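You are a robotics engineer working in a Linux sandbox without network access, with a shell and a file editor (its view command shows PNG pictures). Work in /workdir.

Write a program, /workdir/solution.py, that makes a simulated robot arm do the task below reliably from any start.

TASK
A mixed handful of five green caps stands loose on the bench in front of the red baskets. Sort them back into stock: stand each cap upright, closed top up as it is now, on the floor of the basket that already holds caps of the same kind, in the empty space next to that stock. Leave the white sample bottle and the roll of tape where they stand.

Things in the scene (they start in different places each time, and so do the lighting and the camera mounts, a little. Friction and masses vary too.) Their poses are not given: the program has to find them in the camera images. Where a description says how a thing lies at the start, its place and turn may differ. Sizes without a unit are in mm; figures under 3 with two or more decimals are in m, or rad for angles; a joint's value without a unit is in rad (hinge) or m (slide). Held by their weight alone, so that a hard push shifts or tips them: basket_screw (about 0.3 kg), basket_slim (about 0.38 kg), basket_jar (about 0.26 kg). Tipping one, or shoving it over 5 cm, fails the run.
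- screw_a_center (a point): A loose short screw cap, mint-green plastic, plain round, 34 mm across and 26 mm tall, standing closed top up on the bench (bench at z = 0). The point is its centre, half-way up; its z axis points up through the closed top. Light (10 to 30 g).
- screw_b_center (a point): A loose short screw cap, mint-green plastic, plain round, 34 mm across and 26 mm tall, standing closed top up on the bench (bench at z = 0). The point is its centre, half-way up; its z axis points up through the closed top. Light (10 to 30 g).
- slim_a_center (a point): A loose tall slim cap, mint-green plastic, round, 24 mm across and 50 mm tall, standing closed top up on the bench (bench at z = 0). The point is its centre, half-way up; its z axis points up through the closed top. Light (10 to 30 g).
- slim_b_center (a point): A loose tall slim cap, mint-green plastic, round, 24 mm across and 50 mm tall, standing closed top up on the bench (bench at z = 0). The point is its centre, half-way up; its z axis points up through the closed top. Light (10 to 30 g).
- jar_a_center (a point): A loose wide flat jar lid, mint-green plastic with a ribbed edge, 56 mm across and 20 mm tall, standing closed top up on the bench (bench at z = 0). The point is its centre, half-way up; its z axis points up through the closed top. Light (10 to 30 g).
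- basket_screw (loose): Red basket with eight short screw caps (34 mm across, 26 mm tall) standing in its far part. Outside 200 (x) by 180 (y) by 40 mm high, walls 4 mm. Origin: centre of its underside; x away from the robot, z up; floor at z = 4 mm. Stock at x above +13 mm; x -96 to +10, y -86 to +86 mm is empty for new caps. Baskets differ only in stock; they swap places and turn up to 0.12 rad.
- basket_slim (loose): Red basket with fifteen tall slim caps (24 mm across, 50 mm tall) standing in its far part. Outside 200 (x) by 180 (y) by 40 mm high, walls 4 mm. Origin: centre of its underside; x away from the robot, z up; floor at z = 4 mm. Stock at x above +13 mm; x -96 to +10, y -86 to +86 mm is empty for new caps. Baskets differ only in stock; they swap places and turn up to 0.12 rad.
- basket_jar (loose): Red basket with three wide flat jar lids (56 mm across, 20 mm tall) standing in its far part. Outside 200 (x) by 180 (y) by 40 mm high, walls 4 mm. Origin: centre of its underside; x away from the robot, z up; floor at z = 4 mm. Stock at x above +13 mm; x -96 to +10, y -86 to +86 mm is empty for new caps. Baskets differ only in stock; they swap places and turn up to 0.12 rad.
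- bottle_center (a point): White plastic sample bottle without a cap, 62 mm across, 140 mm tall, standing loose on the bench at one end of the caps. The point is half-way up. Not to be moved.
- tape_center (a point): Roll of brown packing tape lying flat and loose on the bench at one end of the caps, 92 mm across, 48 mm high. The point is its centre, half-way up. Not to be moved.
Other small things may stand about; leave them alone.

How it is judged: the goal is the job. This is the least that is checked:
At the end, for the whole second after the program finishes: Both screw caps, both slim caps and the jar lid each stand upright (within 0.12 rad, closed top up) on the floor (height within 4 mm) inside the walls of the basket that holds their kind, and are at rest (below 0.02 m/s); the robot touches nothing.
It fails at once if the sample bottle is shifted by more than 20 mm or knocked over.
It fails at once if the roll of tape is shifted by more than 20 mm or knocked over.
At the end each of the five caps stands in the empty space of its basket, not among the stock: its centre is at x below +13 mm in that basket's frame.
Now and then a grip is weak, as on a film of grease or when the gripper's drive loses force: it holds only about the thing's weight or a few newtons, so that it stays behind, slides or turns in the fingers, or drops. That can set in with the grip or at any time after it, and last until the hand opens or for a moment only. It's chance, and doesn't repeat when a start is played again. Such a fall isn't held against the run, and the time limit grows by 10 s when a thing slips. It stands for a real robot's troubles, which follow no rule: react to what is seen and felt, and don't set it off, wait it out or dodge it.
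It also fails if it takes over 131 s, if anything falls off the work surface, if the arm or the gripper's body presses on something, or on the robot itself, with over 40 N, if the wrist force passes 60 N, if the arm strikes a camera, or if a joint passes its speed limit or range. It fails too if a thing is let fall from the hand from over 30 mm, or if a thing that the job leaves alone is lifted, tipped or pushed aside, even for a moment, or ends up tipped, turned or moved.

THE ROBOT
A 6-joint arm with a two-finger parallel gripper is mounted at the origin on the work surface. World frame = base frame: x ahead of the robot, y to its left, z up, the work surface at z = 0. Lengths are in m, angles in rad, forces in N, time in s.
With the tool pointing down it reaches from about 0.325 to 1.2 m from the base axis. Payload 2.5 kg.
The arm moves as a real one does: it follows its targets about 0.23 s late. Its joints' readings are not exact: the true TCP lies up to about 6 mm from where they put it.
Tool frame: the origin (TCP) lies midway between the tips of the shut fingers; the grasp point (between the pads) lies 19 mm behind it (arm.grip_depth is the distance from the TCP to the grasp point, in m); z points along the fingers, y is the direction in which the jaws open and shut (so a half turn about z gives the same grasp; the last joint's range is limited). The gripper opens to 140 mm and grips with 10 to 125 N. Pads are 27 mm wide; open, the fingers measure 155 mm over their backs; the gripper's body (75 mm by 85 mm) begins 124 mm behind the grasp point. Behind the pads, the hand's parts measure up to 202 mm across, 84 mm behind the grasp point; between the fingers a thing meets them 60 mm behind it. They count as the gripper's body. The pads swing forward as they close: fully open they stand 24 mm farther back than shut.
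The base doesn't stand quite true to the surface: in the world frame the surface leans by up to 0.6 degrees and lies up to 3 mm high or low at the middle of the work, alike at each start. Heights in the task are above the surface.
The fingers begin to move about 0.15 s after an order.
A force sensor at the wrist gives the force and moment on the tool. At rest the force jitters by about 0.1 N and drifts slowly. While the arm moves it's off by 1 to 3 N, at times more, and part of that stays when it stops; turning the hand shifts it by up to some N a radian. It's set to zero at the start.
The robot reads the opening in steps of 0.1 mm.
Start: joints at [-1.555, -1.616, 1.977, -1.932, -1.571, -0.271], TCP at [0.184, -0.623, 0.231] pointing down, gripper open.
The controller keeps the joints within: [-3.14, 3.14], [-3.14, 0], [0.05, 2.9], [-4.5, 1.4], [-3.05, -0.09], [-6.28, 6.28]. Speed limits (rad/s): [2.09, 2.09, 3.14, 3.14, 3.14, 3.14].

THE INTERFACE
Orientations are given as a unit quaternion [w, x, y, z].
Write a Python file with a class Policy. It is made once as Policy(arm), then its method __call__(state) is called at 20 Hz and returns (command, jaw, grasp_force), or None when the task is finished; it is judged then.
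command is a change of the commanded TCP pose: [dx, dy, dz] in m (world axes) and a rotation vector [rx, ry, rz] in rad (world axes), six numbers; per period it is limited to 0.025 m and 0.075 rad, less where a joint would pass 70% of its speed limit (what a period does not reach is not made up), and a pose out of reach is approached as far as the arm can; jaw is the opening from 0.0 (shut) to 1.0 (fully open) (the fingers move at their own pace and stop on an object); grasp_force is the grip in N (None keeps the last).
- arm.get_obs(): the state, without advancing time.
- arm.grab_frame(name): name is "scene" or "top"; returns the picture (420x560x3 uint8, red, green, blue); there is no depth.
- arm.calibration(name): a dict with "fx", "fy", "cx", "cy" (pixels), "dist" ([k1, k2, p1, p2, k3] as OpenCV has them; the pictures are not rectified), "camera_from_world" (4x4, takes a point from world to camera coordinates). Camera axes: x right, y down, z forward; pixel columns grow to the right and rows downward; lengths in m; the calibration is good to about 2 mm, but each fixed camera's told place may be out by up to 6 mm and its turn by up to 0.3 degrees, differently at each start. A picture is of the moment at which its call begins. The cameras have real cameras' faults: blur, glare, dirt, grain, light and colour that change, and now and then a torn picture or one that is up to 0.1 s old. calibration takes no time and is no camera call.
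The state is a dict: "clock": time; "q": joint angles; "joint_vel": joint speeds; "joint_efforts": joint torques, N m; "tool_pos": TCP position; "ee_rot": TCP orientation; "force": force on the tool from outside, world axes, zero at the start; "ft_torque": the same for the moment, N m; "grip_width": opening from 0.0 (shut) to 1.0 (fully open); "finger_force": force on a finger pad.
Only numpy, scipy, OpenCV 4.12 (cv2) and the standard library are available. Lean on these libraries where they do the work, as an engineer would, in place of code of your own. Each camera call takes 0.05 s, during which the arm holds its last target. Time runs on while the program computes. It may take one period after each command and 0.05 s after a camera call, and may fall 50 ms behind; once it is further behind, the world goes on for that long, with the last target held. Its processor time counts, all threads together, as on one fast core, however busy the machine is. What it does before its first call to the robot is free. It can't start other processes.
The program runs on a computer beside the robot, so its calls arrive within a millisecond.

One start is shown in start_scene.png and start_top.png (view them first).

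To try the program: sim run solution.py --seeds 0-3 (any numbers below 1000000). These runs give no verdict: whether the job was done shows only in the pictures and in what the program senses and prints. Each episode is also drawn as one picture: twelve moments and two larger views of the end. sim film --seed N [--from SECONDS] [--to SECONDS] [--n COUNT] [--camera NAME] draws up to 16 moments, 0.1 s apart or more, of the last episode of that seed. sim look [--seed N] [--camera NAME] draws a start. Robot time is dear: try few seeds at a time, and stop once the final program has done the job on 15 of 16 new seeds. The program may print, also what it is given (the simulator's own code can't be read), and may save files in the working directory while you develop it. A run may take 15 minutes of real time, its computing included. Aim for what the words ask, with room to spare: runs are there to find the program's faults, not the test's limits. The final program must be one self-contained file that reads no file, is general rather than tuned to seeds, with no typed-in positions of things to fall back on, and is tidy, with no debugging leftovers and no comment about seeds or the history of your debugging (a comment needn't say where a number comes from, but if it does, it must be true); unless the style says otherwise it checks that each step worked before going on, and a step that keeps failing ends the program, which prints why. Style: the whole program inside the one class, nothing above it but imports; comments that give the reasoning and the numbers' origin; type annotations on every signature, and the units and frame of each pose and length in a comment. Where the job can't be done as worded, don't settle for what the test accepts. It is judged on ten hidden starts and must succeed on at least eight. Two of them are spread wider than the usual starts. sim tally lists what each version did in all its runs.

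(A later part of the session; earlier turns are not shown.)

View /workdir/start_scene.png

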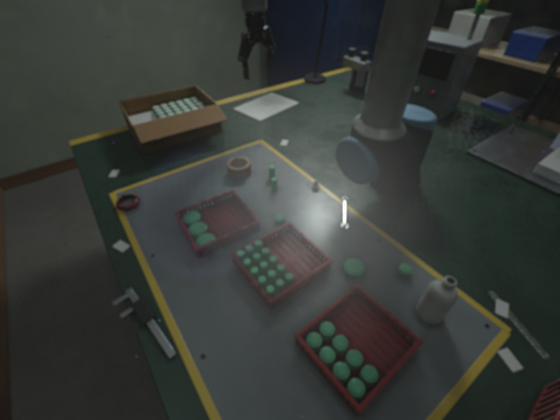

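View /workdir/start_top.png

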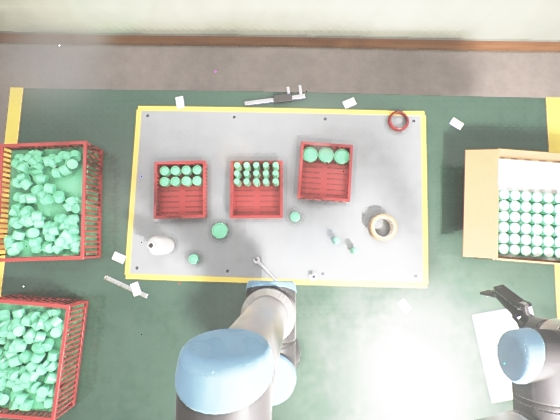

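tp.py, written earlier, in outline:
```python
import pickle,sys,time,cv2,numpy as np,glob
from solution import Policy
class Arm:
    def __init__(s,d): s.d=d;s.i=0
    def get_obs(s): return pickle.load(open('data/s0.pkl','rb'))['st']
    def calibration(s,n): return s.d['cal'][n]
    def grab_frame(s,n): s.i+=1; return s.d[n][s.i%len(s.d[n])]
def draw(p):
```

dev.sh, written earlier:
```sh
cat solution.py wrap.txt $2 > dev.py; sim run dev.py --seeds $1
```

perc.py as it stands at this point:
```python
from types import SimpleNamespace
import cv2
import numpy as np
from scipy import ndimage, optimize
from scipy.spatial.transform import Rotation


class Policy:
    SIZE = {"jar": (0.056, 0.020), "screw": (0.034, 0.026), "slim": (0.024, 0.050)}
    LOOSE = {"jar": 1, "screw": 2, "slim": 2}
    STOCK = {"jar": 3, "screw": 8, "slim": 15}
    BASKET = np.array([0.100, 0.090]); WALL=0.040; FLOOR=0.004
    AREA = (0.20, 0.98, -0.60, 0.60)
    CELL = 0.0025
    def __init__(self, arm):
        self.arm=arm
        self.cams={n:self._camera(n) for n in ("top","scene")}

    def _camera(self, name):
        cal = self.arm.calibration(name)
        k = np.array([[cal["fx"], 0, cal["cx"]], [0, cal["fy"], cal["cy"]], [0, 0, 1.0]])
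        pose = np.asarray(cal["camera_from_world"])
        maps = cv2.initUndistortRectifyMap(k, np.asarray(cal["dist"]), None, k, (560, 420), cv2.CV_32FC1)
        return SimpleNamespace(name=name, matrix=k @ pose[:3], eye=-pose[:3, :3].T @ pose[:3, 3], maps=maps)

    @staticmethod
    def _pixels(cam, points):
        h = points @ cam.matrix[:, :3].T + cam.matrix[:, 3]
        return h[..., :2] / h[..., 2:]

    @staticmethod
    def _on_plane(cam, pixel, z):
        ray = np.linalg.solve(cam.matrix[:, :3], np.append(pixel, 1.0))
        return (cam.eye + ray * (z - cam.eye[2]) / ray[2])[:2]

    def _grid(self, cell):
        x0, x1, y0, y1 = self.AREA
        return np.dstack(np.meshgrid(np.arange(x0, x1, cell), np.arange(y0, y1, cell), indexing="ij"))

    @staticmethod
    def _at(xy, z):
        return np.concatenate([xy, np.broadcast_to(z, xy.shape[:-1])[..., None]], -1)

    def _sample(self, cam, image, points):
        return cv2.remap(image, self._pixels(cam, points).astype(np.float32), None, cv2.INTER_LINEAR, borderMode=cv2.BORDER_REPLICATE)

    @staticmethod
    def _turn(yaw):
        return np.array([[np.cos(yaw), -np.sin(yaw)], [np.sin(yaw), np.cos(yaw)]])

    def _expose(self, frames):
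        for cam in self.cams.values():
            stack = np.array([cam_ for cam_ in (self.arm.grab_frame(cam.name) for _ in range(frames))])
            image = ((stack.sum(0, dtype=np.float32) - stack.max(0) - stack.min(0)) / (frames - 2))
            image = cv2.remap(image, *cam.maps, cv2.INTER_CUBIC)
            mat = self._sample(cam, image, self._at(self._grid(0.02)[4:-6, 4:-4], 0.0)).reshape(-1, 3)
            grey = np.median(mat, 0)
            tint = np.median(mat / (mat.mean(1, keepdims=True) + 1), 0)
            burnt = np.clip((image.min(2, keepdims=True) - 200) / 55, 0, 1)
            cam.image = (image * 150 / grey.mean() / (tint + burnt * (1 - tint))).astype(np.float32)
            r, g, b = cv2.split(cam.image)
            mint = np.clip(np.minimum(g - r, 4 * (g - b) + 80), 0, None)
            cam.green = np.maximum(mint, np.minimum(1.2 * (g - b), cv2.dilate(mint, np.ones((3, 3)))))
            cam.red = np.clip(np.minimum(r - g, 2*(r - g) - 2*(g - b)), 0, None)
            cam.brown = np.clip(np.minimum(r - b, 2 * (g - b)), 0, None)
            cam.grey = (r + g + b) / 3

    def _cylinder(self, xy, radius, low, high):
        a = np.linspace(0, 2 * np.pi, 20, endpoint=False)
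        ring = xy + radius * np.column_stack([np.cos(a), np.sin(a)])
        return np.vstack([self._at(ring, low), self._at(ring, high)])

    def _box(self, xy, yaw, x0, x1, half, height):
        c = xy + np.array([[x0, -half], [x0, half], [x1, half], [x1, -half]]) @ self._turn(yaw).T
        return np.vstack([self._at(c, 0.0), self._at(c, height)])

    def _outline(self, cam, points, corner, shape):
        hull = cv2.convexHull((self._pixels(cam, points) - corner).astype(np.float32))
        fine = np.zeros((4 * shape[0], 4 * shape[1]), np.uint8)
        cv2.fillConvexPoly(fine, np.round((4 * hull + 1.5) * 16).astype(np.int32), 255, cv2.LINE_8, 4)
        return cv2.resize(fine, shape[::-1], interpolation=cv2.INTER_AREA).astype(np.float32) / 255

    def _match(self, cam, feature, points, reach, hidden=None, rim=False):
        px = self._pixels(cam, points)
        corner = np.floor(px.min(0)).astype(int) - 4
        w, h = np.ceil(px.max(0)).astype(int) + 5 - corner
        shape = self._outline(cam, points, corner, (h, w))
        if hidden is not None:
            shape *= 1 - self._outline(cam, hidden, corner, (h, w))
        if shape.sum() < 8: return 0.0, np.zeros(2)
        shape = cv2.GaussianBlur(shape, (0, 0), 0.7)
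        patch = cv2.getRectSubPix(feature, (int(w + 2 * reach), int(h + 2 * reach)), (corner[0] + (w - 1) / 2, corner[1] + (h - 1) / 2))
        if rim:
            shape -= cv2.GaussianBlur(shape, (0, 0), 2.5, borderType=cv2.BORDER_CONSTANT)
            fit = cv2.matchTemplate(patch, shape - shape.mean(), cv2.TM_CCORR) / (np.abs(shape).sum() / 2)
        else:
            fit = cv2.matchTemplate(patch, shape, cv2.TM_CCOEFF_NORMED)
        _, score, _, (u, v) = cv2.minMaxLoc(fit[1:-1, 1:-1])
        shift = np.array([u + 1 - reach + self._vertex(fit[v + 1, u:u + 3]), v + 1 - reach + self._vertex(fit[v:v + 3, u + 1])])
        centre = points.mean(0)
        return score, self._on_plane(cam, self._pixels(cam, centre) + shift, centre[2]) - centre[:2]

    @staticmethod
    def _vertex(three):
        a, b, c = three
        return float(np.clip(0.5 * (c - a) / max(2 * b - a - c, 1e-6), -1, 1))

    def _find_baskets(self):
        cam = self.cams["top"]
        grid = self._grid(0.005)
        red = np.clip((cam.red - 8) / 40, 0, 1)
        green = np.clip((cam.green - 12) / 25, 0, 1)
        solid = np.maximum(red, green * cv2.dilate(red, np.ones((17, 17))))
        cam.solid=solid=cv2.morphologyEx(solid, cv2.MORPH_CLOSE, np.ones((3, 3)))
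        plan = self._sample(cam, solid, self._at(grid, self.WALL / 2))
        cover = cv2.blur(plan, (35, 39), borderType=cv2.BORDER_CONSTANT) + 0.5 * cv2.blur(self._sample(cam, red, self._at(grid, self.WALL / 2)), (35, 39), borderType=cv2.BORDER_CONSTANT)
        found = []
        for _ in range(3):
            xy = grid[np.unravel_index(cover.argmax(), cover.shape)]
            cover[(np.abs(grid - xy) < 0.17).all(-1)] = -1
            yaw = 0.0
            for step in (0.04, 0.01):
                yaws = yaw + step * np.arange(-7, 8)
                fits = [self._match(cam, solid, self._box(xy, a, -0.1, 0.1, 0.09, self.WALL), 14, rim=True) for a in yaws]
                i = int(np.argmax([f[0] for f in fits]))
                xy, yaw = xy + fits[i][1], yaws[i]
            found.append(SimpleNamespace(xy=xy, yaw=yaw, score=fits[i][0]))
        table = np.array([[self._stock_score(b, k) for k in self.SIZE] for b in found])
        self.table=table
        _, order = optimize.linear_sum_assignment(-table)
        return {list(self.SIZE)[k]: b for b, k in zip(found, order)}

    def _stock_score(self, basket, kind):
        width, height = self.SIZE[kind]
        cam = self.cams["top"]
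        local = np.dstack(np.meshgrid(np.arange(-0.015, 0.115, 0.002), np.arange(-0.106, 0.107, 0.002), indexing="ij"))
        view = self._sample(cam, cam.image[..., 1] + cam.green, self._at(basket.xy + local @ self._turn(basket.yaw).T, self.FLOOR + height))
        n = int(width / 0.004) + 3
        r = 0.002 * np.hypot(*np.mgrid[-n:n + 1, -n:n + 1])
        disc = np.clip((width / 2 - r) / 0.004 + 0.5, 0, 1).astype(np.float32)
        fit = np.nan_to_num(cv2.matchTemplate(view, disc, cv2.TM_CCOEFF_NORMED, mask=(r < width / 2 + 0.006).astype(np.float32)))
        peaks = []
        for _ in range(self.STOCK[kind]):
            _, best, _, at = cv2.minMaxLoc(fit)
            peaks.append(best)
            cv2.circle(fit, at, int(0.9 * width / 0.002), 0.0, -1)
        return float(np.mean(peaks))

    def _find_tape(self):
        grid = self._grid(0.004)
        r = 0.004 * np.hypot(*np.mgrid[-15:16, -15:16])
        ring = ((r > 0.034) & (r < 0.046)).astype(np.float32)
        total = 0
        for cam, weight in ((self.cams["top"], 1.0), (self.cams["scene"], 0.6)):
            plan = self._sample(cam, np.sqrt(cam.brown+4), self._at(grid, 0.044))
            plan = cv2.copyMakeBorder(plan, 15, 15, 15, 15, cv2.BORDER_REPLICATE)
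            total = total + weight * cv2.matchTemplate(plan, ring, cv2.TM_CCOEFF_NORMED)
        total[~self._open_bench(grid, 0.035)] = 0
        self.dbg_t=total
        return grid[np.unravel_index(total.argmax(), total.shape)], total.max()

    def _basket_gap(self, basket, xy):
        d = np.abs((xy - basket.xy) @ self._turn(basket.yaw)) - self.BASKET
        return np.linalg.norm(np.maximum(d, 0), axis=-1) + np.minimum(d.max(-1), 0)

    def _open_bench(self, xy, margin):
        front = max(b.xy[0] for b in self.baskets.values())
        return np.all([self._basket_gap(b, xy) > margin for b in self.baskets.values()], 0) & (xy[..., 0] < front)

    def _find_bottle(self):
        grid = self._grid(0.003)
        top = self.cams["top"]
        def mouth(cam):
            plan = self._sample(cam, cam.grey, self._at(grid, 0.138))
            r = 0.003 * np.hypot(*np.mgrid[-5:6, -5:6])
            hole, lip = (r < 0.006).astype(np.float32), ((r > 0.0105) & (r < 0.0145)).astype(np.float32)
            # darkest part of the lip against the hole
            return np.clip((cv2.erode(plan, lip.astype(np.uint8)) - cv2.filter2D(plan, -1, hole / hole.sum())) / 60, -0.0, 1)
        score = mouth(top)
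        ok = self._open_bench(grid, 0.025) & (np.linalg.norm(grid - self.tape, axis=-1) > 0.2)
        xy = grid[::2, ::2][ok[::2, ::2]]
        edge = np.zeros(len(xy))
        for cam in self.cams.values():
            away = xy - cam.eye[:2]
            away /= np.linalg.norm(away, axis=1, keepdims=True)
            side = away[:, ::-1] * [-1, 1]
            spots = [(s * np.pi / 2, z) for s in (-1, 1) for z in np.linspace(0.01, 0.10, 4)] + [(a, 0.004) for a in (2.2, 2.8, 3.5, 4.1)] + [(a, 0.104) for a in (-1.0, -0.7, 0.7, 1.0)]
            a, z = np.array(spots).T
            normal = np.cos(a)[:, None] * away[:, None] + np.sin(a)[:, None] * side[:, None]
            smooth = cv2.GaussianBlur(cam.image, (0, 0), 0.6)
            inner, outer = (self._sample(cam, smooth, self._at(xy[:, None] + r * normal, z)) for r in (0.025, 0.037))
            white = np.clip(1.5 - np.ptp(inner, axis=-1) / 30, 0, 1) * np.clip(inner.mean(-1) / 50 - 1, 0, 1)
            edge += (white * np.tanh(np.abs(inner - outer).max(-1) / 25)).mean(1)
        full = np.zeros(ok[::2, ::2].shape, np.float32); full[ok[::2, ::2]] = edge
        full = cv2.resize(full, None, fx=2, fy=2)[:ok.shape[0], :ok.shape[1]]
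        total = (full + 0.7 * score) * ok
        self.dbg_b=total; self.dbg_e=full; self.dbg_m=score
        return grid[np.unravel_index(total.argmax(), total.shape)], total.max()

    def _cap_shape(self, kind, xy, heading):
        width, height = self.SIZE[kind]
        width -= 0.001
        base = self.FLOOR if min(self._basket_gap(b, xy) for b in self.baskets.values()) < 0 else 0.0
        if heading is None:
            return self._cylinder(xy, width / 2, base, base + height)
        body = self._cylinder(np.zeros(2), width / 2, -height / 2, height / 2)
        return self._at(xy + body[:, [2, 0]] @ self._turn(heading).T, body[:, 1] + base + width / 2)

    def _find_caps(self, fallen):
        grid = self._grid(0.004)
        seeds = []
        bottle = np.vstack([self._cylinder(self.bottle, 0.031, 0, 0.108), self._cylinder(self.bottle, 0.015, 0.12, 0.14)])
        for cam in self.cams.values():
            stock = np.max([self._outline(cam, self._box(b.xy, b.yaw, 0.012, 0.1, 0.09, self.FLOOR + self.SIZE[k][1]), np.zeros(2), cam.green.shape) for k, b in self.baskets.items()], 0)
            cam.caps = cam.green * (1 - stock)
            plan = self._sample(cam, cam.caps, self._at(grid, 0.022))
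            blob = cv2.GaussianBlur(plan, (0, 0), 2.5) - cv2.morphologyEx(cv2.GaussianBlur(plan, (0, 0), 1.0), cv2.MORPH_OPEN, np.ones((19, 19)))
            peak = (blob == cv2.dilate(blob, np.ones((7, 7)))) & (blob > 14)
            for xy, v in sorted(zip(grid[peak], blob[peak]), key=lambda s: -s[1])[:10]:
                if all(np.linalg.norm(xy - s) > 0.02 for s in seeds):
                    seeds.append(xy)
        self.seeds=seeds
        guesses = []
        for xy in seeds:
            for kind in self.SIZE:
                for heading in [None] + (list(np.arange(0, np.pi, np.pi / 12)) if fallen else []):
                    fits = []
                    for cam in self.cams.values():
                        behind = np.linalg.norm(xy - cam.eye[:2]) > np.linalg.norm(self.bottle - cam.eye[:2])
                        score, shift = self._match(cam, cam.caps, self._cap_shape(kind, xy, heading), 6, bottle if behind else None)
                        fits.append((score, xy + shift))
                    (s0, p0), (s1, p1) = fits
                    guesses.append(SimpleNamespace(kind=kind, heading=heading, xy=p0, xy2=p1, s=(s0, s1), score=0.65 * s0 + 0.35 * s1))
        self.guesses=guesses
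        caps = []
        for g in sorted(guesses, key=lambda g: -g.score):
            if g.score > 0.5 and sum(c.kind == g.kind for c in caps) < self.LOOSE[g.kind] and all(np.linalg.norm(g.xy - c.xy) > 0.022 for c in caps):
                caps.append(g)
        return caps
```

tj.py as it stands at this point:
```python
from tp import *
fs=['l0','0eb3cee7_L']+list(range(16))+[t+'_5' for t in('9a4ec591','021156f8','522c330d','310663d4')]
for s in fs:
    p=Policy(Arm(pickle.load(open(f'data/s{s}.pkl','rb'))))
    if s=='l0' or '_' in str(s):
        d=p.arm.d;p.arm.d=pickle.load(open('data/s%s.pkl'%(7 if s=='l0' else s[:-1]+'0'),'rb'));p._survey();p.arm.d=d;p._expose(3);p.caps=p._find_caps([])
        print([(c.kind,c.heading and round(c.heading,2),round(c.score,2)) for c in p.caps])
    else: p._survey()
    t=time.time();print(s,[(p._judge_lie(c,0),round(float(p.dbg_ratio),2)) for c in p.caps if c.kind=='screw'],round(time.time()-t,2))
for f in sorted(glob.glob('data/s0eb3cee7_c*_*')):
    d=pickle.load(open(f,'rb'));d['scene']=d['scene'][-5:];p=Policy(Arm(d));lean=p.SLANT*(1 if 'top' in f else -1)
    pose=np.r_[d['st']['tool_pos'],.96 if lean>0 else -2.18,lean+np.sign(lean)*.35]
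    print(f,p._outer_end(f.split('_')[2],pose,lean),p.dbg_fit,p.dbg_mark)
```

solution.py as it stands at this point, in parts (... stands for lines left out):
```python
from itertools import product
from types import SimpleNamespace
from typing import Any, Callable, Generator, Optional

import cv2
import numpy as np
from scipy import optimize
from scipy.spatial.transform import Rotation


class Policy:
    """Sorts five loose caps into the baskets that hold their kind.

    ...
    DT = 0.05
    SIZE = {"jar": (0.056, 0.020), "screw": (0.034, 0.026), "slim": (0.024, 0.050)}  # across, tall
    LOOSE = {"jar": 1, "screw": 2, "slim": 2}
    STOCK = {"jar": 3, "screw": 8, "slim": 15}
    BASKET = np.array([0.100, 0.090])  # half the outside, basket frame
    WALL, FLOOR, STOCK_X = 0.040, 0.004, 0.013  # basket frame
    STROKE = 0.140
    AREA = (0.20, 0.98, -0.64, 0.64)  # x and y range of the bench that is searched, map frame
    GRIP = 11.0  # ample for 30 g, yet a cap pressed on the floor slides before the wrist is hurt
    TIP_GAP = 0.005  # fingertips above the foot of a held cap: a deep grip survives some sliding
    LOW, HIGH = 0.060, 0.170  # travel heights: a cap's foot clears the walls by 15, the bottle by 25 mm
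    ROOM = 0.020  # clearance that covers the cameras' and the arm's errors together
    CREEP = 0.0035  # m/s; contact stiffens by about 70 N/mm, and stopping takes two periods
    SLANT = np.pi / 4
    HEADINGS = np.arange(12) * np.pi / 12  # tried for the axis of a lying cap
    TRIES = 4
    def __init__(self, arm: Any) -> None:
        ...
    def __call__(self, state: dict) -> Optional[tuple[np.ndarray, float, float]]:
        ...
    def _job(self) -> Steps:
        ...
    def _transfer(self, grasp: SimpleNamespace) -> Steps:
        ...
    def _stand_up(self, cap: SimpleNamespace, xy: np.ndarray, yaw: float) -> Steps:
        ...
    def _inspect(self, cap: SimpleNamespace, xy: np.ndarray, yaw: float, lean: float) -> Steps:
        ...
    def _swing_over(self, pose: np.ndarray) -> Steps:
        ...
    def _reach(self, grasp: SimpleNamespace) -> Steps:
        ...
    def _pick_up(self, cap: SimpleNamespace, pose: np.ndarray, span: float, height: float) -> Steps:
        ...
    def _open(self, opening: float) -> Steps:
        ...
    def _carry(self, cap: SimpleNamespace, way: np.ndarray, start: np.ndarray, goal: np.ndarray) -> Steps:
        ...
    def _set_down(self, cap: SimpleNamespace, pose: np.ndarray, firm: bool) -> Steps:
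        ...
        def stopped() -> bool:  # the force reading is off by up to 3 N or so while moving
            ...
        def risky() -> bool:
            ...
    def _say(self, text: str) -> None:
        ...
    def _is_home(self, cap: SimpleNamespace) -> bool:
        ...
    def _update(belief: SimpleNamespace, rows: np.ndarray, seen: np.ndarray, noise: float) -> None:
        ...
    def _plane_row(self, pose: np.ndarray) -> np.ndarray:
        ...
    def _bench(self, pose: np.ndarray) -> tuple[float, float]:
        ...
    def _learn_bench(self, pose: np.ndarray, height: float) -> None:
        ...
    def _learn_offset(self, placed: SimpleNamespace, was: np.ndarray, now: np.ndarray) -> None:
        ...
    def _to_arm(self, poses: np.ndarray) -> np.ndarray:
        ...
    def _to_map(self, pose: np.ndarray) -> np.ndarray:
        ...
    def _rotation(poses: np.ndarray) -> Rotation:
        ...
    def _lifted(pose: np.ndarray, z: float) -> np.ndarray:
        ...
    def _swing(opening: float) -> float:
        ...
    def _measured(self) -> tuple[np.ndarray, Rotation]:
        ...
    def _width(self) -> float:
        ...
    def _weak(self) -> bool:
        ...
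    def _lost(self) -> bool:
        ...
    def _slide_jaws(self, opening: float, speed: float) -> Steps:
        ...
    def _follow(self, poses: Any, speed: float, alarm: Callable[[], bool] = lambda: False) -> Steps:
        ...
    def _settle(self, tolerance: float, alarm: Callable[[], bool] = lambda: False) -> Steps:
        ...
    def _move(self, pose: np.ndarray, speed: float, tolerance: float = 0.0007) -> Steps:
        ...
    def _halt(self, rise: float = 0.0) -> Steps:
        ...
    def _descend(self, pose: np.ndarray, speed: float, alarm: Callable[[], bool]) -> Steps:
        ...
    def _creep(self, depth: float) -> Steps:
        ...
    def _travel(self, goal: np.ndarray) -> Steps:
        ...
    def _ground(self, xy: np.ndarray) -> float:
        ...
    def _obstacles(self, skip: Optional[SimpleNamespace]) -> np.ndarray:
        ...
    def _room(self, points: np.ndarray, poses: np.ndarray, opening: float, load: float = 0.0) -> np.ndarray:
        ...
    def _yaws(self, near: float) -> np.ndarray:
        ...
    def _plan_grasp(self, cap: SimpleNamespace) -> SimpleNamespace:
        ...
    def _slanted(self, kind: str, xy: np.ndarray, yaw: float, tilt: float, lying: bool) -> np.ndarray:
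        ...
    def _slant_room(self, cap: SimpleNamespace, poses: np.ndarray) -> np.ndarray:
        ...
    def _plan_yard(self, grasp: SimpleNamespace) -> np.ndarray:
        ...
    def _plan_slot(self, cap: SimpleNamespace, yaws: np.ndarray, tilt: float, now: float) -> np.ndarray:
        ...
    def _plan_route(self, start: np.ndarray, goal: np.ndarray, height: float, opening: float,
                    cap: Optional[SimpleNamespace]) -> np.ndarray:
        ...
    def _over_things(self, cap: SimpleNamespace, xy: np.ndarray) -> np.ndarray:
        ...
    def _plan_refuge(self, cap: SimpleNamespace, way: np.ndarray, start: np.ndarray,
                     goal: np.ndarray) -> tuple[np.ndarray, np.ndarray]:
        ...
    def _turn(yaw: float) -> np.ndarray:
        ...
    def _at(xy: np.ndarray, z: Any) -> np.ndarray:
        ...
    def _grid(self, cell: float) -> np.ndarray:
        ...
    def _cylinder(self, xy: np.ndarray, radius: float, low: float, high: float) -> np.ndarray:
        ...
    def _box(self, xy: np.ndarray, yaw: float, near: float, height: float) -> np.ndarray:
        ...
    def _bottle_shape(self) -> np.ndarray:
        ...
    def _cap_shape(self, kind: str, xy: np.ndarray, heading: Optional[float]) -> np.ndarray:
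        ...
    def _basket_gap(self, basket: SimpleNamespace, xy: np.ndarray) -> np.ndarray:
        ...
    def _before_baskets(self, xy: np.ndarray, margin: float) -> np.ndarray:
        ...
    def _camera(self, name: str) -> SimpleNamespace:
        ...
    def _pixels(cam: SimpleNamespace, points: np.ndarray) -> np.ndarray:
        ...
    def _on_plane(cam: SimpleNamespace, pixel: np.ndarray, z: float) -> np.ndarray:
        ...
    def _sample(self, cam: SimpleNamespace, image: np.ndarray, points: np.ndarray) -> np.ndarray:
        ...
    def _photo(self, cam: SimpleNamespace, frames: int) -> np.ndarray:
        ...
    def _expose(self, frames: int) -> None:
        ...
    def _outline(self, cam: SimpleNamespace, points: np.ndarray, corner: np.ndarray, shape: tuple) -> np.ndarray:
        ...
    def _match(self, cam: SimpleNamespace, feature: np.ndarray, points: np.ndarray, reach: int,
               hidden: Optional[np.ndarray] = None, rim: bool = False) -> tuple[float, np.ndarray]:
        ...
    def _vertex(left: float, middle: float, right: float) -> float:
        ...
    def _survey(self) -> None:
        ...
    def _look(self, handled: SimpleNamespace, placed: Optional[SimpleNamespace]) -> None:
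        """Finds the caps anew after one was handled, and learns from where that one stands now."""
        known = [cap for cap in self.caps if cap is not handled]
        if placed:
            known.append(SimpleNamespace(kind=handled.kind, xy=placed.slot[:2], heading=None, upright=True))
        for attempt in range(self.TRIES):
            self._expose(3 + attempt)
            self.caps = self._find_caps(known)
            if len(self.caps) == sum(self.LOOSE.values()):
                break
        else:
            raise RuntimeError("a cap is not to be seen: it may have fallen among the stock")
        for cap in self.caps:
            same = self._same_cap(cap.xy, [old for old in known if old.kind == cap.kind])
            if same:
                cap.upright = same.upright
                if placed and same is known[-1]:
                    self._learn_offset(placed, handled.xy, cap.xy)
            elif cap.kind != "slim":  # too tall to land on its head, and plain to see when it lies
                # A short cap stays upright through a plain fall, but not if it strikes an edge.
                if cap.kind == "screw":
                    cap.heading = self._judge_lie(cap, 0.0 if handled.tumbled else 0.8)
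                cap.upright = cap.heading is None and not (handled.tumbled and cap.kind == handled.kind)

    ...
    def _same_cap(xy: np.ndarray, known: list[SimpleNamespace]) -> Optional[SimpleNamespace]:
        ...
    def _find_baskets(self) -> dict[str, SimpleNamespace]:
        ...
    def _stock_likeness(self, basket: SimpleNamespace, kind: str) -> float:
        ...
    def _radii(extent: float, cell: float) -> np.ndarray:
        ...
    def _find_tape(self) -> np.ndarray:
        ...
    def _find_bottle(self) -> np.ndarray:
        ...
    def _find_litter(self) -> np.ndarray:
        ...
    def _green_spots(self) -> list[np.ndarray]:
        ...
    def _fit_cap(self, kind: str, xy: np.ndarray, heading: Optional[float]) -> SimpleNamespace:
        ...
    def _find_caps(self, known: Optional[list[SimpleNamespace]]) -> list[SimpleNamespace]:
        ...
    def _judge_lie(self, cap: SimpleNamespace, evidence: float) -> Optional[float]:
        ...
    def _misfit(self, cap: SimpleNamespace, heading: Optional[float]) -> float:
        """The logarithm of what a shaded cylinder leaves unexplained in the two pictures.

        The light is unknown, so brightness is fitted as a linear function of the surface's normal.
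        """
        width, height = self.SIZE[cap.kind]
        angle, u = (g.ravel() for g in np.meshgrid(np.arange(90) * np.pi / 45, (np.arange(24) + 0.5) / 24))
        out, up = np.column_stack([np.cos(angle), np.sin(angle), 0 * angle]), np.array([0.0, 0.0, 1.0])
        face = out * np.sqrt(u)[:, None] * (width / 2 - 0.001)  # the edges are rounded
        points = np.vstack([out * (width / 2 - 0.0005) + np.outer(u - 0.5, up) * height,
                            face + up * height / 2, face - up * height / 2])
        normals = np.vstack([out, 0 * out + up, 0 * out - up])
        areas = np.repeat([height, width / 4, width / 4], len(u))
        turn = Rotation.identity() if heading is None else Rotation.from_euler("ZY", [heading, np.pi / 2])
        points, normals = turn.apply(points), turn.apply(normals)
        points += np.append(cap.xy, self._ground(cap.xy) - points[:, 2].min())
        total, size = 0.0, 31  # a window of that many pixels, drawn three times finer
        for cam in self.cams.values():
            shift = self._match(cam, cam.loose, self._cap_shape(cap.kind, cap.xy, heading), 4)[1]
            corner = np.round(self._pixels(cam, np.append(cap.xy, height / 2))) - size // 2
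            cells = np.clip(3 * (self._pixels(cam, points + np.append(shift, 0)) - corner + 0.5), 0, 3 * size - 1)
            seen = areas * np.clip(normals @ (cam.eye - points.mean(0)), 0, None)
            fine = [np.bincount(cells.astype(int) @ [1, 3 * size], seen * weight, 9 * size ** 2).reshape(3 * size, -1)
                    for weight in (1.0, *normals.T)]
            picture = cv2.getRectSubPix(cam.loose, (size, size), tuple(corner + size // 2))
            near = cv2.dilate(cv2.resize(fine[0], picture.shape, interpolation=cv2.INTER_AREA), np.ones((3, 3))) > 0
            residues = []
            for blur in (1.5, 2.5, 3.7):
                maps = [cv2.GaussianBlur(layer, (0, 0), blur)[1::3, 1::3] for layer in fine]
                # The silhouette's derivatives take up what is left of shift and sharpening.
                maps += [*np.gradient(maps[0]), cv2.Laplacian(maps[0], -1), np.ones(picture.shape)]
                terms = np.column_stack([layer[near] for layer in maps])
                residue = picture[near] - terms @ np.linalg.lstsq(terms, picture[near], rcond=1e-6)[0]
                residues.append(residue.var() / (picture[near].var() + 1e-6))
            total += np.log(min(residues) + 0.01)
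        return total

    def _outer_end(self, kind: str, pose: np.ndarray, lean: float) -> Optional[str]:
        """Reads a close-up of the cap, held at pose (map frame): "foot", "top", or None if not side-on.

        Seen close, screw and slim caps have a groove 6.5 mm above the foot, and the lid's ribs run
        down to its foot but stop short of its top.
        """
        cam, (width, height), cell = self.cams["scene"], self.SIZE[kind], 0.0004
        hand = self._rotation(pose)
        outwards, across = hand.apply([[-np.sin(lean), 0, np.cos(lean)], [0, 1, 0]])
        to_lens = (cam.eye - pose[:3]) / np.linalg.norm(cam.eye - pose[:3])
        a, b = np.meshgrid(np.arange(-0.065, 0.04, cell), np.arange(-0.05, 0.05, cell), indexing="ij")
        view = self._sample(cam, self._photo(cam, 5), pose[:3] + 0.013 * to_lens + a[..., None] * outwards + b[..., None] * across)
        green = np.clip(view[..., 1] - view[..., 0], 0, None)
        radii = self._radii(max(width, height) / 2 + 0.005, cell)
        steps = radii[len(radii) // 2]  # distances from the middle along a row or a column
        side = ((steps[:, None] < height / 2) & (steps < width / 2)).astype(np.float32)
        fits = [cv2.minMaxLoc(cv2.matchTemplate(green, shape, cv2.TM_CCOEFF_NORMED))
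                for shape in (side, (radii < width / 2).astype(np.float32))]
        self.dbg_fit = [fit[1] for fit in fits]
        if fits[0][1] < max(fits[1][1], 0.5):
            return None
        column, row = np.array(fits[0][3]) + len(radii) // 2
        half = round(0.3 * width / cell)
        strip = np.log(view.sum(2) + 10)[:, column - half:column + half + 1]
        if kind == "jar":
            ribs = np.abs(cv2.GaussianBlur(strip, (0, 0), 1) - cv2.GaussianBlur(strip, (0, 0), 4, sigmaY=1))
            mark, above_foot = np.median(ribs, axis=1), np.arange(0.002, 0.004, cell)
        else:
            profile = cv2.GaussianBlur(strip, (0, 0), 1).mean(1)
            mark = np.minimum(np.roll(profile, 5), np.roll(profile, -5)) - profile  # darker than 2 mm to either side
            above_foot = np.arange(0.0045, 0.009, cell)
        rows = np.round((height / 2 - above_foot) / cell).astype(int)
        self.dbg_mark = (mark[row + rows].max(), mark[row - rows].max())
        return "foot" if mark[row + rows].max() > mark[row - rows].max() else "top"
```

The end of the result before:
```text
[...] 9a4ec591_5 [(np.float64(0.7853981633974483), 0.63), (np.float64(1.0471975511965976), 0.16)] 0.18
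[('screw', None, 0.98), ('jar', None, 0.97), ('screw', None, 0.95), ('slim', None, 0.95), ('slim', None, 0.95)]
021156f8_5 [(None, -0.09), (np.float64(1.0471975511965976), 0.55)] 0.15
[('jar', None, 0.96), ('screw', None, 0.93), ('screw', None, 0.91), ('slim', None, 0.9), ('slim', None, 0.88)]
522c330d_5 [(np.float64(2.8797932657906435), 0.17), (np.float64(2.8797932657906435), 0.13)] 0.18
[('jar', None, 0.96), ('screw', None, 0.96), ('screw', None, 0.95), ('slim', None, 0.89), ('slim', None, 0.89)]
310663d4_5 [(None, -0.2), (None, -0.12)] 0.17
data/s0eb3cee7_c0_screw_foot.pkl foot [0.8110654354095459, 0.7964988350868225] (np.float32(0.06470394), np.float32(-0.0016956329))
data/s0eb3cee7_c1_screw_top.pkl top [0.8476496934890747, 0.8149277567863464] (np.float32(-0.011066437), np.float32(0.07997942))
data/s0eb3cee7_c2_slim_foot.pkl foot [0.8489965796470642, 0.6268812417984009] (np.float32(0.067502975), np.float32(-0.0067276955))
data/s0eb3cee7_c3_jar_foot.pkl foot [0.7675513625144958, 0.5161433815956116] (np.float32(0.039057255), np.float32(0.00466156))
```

```bash
cd /workdir; python3 - <<'E'
s=open('solution.py').read()
a=s.index("        radii = self._radii(max(width, height) / 2 + 0.005, cell)");b=s.index("        if kind == \"jar\":\n            ribs")
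s=s[:a]+'''        _, _, _, (column, row) = cv2.minMaxLoc(cv2.blur(green, (round(width / cell), round(height / cell)),
                                                        borderType=cv2.BORDER_CONSTANT))
        middle = slice(max(column - round(0.25 * width / cell), 0), column + round(0.25 * width / cell))
        along = green[:, middle].mean(1)
        runs = ndimage.label(along > (np.median(along[max(row - 15, 0):row + 15]) + np.percentile(along, 15)) / 2)[0]
        inner, outer = np.flatnonzero(runs == runs[row])[[0, -1]]
        self.dbg_fit = [(outer - inner) * cell]
        if abs((outer - inner) * cell - height) > 0.6 * abs(width - height):  # end-on it would be width long
            return None
        strip = np.log(np.maximum(view[:, middle].sum(2), 10))
'''+s[b:]
a=s.index("        rows = np.round((height / 2 - above_foot)")
s=s[:a]+'''        rows = np.round(above_foot / cell).astype(int)
        self.dbg_mark = (mark[outer - rows].max(), mark[inner + rows].max())
        return "foot" if mark[outer - rows].max() > mark[inner + rows].max() else "top"
'''
s=s.replace("from scipy import optimize","from scipy import ndimage, optimize")
open('solution.py','w').write(s)
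E
cat > tj2.py <<'E'
import sys,re,numpy as np,pickle,cv2
from tp import Arm
src=open('solution.py').read()
V={'base':[], 'floor':[("+ 0.01)\n        return total","+ 0.002)\n        return total")],
'oneblur':[("(1.5, 2.5, 3.7)","(1.8,)")],
'common':[("near = cv2.dilate(cv2.resize(fine[0], picture.shape, interpolation=cv2.INTER_AREA), np.ones((3, 3))) > 0","near = cv2.dilate(self._outline(cam, self._cylinder(cap.xy, 0.02, 0, 0.032), corner, picture.shape), np.ones((3, 3))) > 0.5")],
'full':[("(width / 2 - 0.001)  #","(width / 2 - 0.00075)  #"),("(width / 2 - 0.0005)","(width / 2 - 0.00075)")],
'round':[("out * (width / 2 - 0.0005) + np.outer(u - 0.5, up) * height","out * (width / 2 - 0.0005 - 0.002*(u>.93)[:,None]) + np.outer(u - 0.5, up) * height"),("(width / 2 - 0.001)  #","(width / 2 - 0.002)  #")],
'G':[("cv2.getRectSubPix(cam.loose, (size","cv2.getRectSubPix(cam.loose**2, (size")],
}
V['common+one']=V['common']+V['oneblur'];V['c+o+f']=V['common+one']+V['full']
from solution import Policy
P=[]
for s in ['l0','0eb3cee7_L']+list(range(16))+[t+'_5' for t in('9a4ec591','021156f8','522c330d','310663d4')]:
    p=Policy(Arm(pickle.load(open(f'data/s{s}.pkl','rb'))))
    if s=='l0' or '_' in str(s):
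        d=p.arm.d;p.arm.d=pickle.load(open('data/s%s.pkl'%(7 if s=='l0' else s[:-1]+'0'),'rb'));p._survey();p.arm.d=d;p._expose(3);p.caps=p._find_caps([])
    else: p._survey()
    P.append(p)
for k,v in V.items():
    t=src
    for a,b in v: assert a in t,a; t=t.replace(a,b)
    g={};exec(t,g);R=[]
    for p in P:
        for c in p.caps:
            if c.kind=='screw': R.append(g['Policy']._misfit(p,c,None)-min(g['Policy']._misfit(p,c,h) for h in p.HEADINGS))
    R=np.array(R);print(k,R[[1,3]].round(2),np.percentile(np.delete(R,[1,3]),[10,50,90,100]).round(2))
E
OMP_NUM_THREADS=1 python3 tj2.py; python3 tj.py | tail -4
```

```text
base [1.55 1.91] [-0.59  0.04  0.51  0.68]
floor [1.78 2.19] [-0.9  -0.02  0.6   0.87]
oneblur [1.6  1.85] [-0.84 -0.4   0.46  0.63]
common [1.47 1.85] [-0.37 -0.11  0.6   0.78]
full [1.51 1.97] [-0.87 -0.23  0.29  0.46]
round [1.71 2.02] [0.31 0.76 1.29 1.37]
G [1.17 1.18] [-0.43  0.07  0.58  1.04]
common+one [1.6  1.83] [-0.7  -0.34  0.51  0.75]
c+o+f [1.58 1.89] [-0.87 -0.45  0.37  0.67]
data/s0eb3cee7_c0_screw_foot.pkl foot [np.float64(0.026000000000000002)] (np.float32(0.067717075), np.float32(-0.0011892319))
data/s0eb3cee7_c1_screw_top.pkl top [np.float64(0.026000000000000002)] (np.float32(-0.012505531), np.float32(0.078000546))
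data/s0eb3cee7_c2_slim_foot.pkl foot [np.float64(0.048400000000000006)] (np.float32(0.06966305), np.float32(-0.008415222))
data/s0eb3cee7_c3_jar_foot.pkl foot [np.float64(0.020800000000000003)] (np.float32(0.036637306), np.float32(0.0046868324))
```

```bash
cd /workdir; python3 - <<'E'
s=open('solution.py').read()
a=s.index("        face = out * np.sqrt(u)");b=s.index("        normals = np.vstack([out")
s=s[:a]+'''        rim = out * (width / 2 - 0.00075)  # a little less than the cap, whose edges are rounded
        face = rim * np.sqrt(u)[:, None]
        points = np.vstack([rim + np.outer(u - 0.5, up) * height, face + up * height / 2, face - up * height / 2])
'''+s[b:]
a=s.index("            residues = []");b=s.index("        return total")
s=s[:a]+'''            maps = [cv2.GaussianBlur(layer, (0, 0), 1.8)[1::3, 1::3] for layer in fine]
            # The silhouette's derivatives take up what is left of shift, blur and sharpening.
            maps += [*np.gradient(maps[0]), cv2.Laplacian(maps[0], -1), np.ones(picture.shape)]
            terms = np.column_stack([layer[near] for layer in maps])
            residue = picture[near] - terms @ np.linalg.lstsq(terms, picture[near], rcond=1e-6)[0]
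            total += np.log(residue.var() / (picture[near].var() + 1e-6) + 0.01)
'''+s[b:]
s=s.replace("0.0 if handled.tumbled else 0.8","0.3 if handled.tumbled else 0.8")
open('solution.py','w').write(s)
E
cat > x4.txt <<'E'

Base2=Policy
class Policy(Base2):
    def _job(s):
        s._survey()
        rng=np.random.default_rng(int(s.tag,16))
        for kind in KINDS:
            g=max((s._plan_grasp(c) for c in s.caps if c.kind==kind),key=lambda g:g.merit);cap=g.cap;cap.upright=False
            goal=s._plan_yard(g);way=s._plan_route(g.pose,goal,s.LOW,g.span,cap)
            yield from s._reach(g)
            if not((yield from s._pick_up(cap,g.pose,g.span,way[0,2])) and (yield from s._carry(cap,way,g.pose,goal))): print('PRELUDE FAILED');return
            xy,yaw=goal[:2],goal[3];cap.xy=xy;lean=s.SLANT*rng.choice([-1,1])
            yield from s._open(g.span+.016)
            if not(yield from s._pick_up(cap,s._slanted(kind,xy,yaw,lean,False),g.span,s.LOW)): print('PRELUDE FAILED');return
            inb=rng.random()<.5
            for i in range(3000):
                p=np.array([rng.uniform(.42,.7),rng.uniform(-.35,.35)]);a=rng.uniform(-4,1.5)
                if (s._ground(p)>0)!=inb or min(abs(s._basket_gap(b,p)) for b in s.baskets.values())<.036: continue
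                if any(s._basket_gap(b,p)<.0 and ((p-b.xy)@s._turn(b.yaw))[0]>-.025 for b in s.baskets.values()) or not(inb or s._before_baskets(p,.0)): continue
                down=s._slanted(kind,p,a,-lean,True)
                if s._slant_room(cap,down[None])[0]>.011: break
            else: print('PRELUDE no spot');return
            yield from s._swing_over(down)
            if not(yield from s._set_down(cap,down,True)): print('PRELUDE FAILED');return
            print('laid',kind,p,'heading %.2f'%(a%np.pi),'in basket' if inb else '','foot towards %.2f'%((a+np.pi*(lean>0))%(2*np.pi)))
            yield from s._travel(s.park);s._look(cap,None);print([(c.kind,c.xy,c.heading) for c in s.caps if not c.upright])
        s._survey=lambda:None
        real=s._is_home;s._is_home=lambda c:c.upright
        yield from Base2._job(s)
        print([(c.kind,real(c)) for c in s.caps])
    def _stand_up(s,cap,xy,yaw):
        print(' %.1f stand up at'%s.state['clock'],xy,'yaw %.2f'%yaw); return super()._stand_up(cap,xy,yaw)
    def _plan_grasp(s,c):
        g=super()._plan_grasp(c)
        if not c.upright: print('  grasp',c.kind,g.pose,g.span,g.opening,'room %.4f'%g.room)
        return g
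E
(cat x4.txt; echo "KINDS=('slim',)")>x4a.txt; (cat x4.txt; echo "KINDS=('screw',)")>x4b.txt; sh dev.sh 1-2 x4a.txt; sh dev.sh 3-4 x4b.txt
```

```text
seed 1: ran (70.12 s, 0.67 s of it while the program computed)
  peaks (forces smoothed over 0.04 s; joint_speed as a share of its limit): {'wrist_N': 10.05, 'joint_speed': 0.63}
  printed:
    tag d65ba594
    survey [('jar', array([ 0.493, -0.18 ]), 0.98), ('screw', array([ 0.454, -0.311]), 0.98), ('screw', array([0.564, 0.34 ]), 0.97), ('slim', array([0.502, 0.029]), 0.96), ('slim', array([0.47 , 0.117]), 0.95)] off [ 1.8384 -4.0063]
    laid slim [ 0.6301 -0.0445] heading 2.85 in basket foot towards 2.85
     26.6 look [('jar', 0.98, '-'), ('screw', 0.98, '-'), ('screw', 0.97, '-'), ('slim', 0.96, '-'), ('slim', 0.95, 'LY')] off [ 1.8 -4. ] plane [ 6.  -2.1  0.7]
    [('slim', array([ 0.6209, -0.0399]), np.float64(2.8797932657906435))]
      grasp slim [ 0.6209 -0.0399  0.0089 -0.2618 -0.    ] 0.024 0.046 room 0.0121
     37.2 stand up at [ 0.44 -0.04] yaw -1.86
    39.3 s: weak grip on the slim cap
     44.7 closeup top [0.0504] [-0.0034  0.1094]
     68.4 look [('jar', 0.98, 'H'), ('screw', 0.98, 'H'), ('screw', 0.97, 'H'), ('slim', 0.96, 'H'), ('slim', 0.93, 'H')] off [ 1.8 -4. ] plane [ 6.1 -1.6  0.4]
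    68.4 s: all five caps are seen standing in their baskets
    [('jar', np.False_), ('screw', np.False_), ('screw', np.False_), ('slim', np.False_), ('slim', np.True_)]
seed 2: ran (67.48 s, 0.88 s of it while the program computed)
  peaks (forces smoothed over 0.04 s; joint_speed as a share of its limit): {'wrist_N': 14.97, 'joint_speed': 0.42}
  printed:
    tag 1da97019
    survey [('jar', array([ 0.42 , -0.244]), 0.99), ('screw', array([0.46 , 0.087]), 0.98), ('screw', array([0.579, 0.041]), 0.98), ('slim', array([ 0.362, -0.35 ]), 0.97), ('slim', array([0.287, 0.321]), 0.93)] off [-2.8485  2.5785]
    laid slim [ 0.444  -0.1657] heading 3.05  foot towards 3.05
     24.6 look [('screw', 0.99, '-'), ('screw', 0.98, '-'), ('jar', 0.97, '-'), ('slim', 0.93, '-'), ('slim', 0.91, 'LY')] off [-2.8  2.6] plane [ 3.8 -3.4 -5.3]
    [('slim', array([ 0.4415, -0.1627]), np.float64(0.0))]
      grasp slim [ 0.4415 -0.1627  0.0049  0.      0.    ] 0.024 0.056 room 0.0191
     34.7 stand up at [ 0.48 -0.12] yaw -1.42
     41.0 closeup top [0.0532] [-0.0058  0.037 ]
     65.7 look [('jar', 0.99, 'H'), ('screw', 0.99, 'H'), ('screw', 0.98, 'H'), ('slim', 0.95, 'H'), ('slim', 0.94, 'H')] off [-2.8  2.6] plane [ 5.1 -2.7 -2.6]
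    65.7 s: all five caps are seen standing in their baskets
    [('jar', np.False_), ('screw', np.False_), ('screw', np.False_), ('slim', np.True_), ('slim', np.False_)]
seed 1 drawn, picture: /workdir/pics/film_31_1.png
seed 2 drawn, picture: /workdir/pics/film_31_2.png
2 run
seed 3: ran (99.13 s, 1.43 s of it while the program computed)
  peaks (forces smoothed over 0.04 s; joint_speed as a share of its limit): {'wrist_N': 11.54, 'joint_speed': 0.51}
  printed:
    tag 1a2d858b
    survey [('jar', array([ 0.454, -0.314]), 0.98), ('screw', array([0.44 , 0.217]), 0.98), ('screw', array([ 0.513, -0.002]), 0.98), ('slim', array([ 0.455, -0.132]), 0.98), ('slim', array([0.41 , 0.107]), 0.97)] off [-0.574   1.0336]
    12.6 s: weak grip on the screw cap
    laid screw [ 0.459 -0.225] heading 2.57  foot towards 2.57
      judge 2.6179938779914944 0.8 0.98
     27.4 look [('screw', 0.99, '-'), ('slim', 0.98, '-'), ('jar', 0.98, '-'), ('slim', 0.98, '-'), ('screw', 0.9, 'LY')] off [-0.6  1. ] plane [ 6.  -1.9 -0.1]
    [('screw', array([ 0.4568, -0.2267]), np.float64(2.6179938779914944))]
      grasp screw [ 0.4568 -0.2267  0.0044 -0.5236 -0.    ] 0.034 0.066 room 0.0177
    34.0 s: weak grip on the screw cap
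     42.2 stand up at [0.48 0.  ] yaw -1.37
     48.3 closeup None [0.0348] None
     55.8 closeup None [0.0164] None
    58.1 s: the screw cap sits askew in the fingers
      judge 1.832595714594046 0.3 2.61
     69.0 look [('jar', 0.99, 'H'), ('screw', 0.99, 'H'), ('slim', 0.98, 'H'), ('slim', 0.98, 'H'), ('screw', 0.97, 'LY')] off [-0.6  1. ] plane [ 6.  -1.8  0.1]
    69.0 s: the screw cap is not in its place yet
      grasp screw [ 0.4786 -0.0034  0.0044 -1.309  -0.    ] 0.034 0.078 room 0.0610
     76.7 stand up at [0.48 0.  ] yaw -1.37
     82.9 closeup foot [0.0216] [-0.038  -0.0527]
      judge None 0.8 -0.35
     97.4 look [('jar', 0.99, 'H'), ('screw', 0.99, 'H'), ('slim', 0.98, 'H'), ('slim', 0.98, 'H'), ('screw', 0.97, 'H')] off [-0.6  1. ] plane [ 6.  -1.8  0.1]
    97.4 s: all five caps are seen standing in their baskets
    [('jar', np.False_), ('screw', np.False_), ('slim', np.False_), ('slim', np.False_), ('screw', np.True_)]
seed 4: ran (78.64 s, 1.09 s of it while the program computed)
  peaks (forces smoothed over 0.04 s; joint_speed as a share of its limit): {'wrist_N': 12.58, 'joint_speed': 0.55}
  printed:
    tag e770a1d5
    survey [('jar', array([0.412, 0.168]), 0.98), ('screw', array([ 0.49 , -0.153]), 0.97), ('screw', array([0.37 , 0.267]), 0.95), ('slim', array([ 0.517, -0.047]), 0.94), ('slim', array([0.513, 0.007]), 0.93)] off [-3.7226 -4.1619]
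    laid screw [0.5815 0.3292] heading 0.22  foot towards 3.36
      judge 0.2617993877991494 0.8 1.96
     30.9 look [('jar', 0.98, '-'), ('screw', 0.98, '-'), ('screw', 0.95, 'LY'), ('slim', 0.95, '-'), ('slim', 0.94, '-')] off [-3.7 -4.2] plane [ 5.1 -4.5  5.4]
    [('screw', array([0.5753, 0.3269]), np.float64(0.2617993877991494))]
      grasp screw [0.5753 0.3269 0.0044 0.2618 0.    ] 0.034 0.078 room 0.0304
     44.7 stand up at [ 0.36 -0.24] yaw -2.36
     51.0 closeup top [0.0276] [-0.0039  0.0046]
      judge None 0.8 0.49
     76.9 look [('jar', 0.98, 'H'), ('screw', 0.98, 'H'), ('slim', 0.95, 'H'), ('slim', 0.94, 'H'), ('screw', 0.94, 'H')] off [-3.7 -4.2] plane [ 5.4 -2.4  6.4]
    76.9 s: all five caps are seen standing in their baskets
    [('jar', np.False_), ('screw', np.False_), ('slim', np.False_), ('slim', np.False_), ('screw', np.True_)]
seed 3 drawn, picture: /workdir/pics/film_33_3.png
seed 4 drawn, picture: /workdir/pics/film_33_4.png
2 run
```

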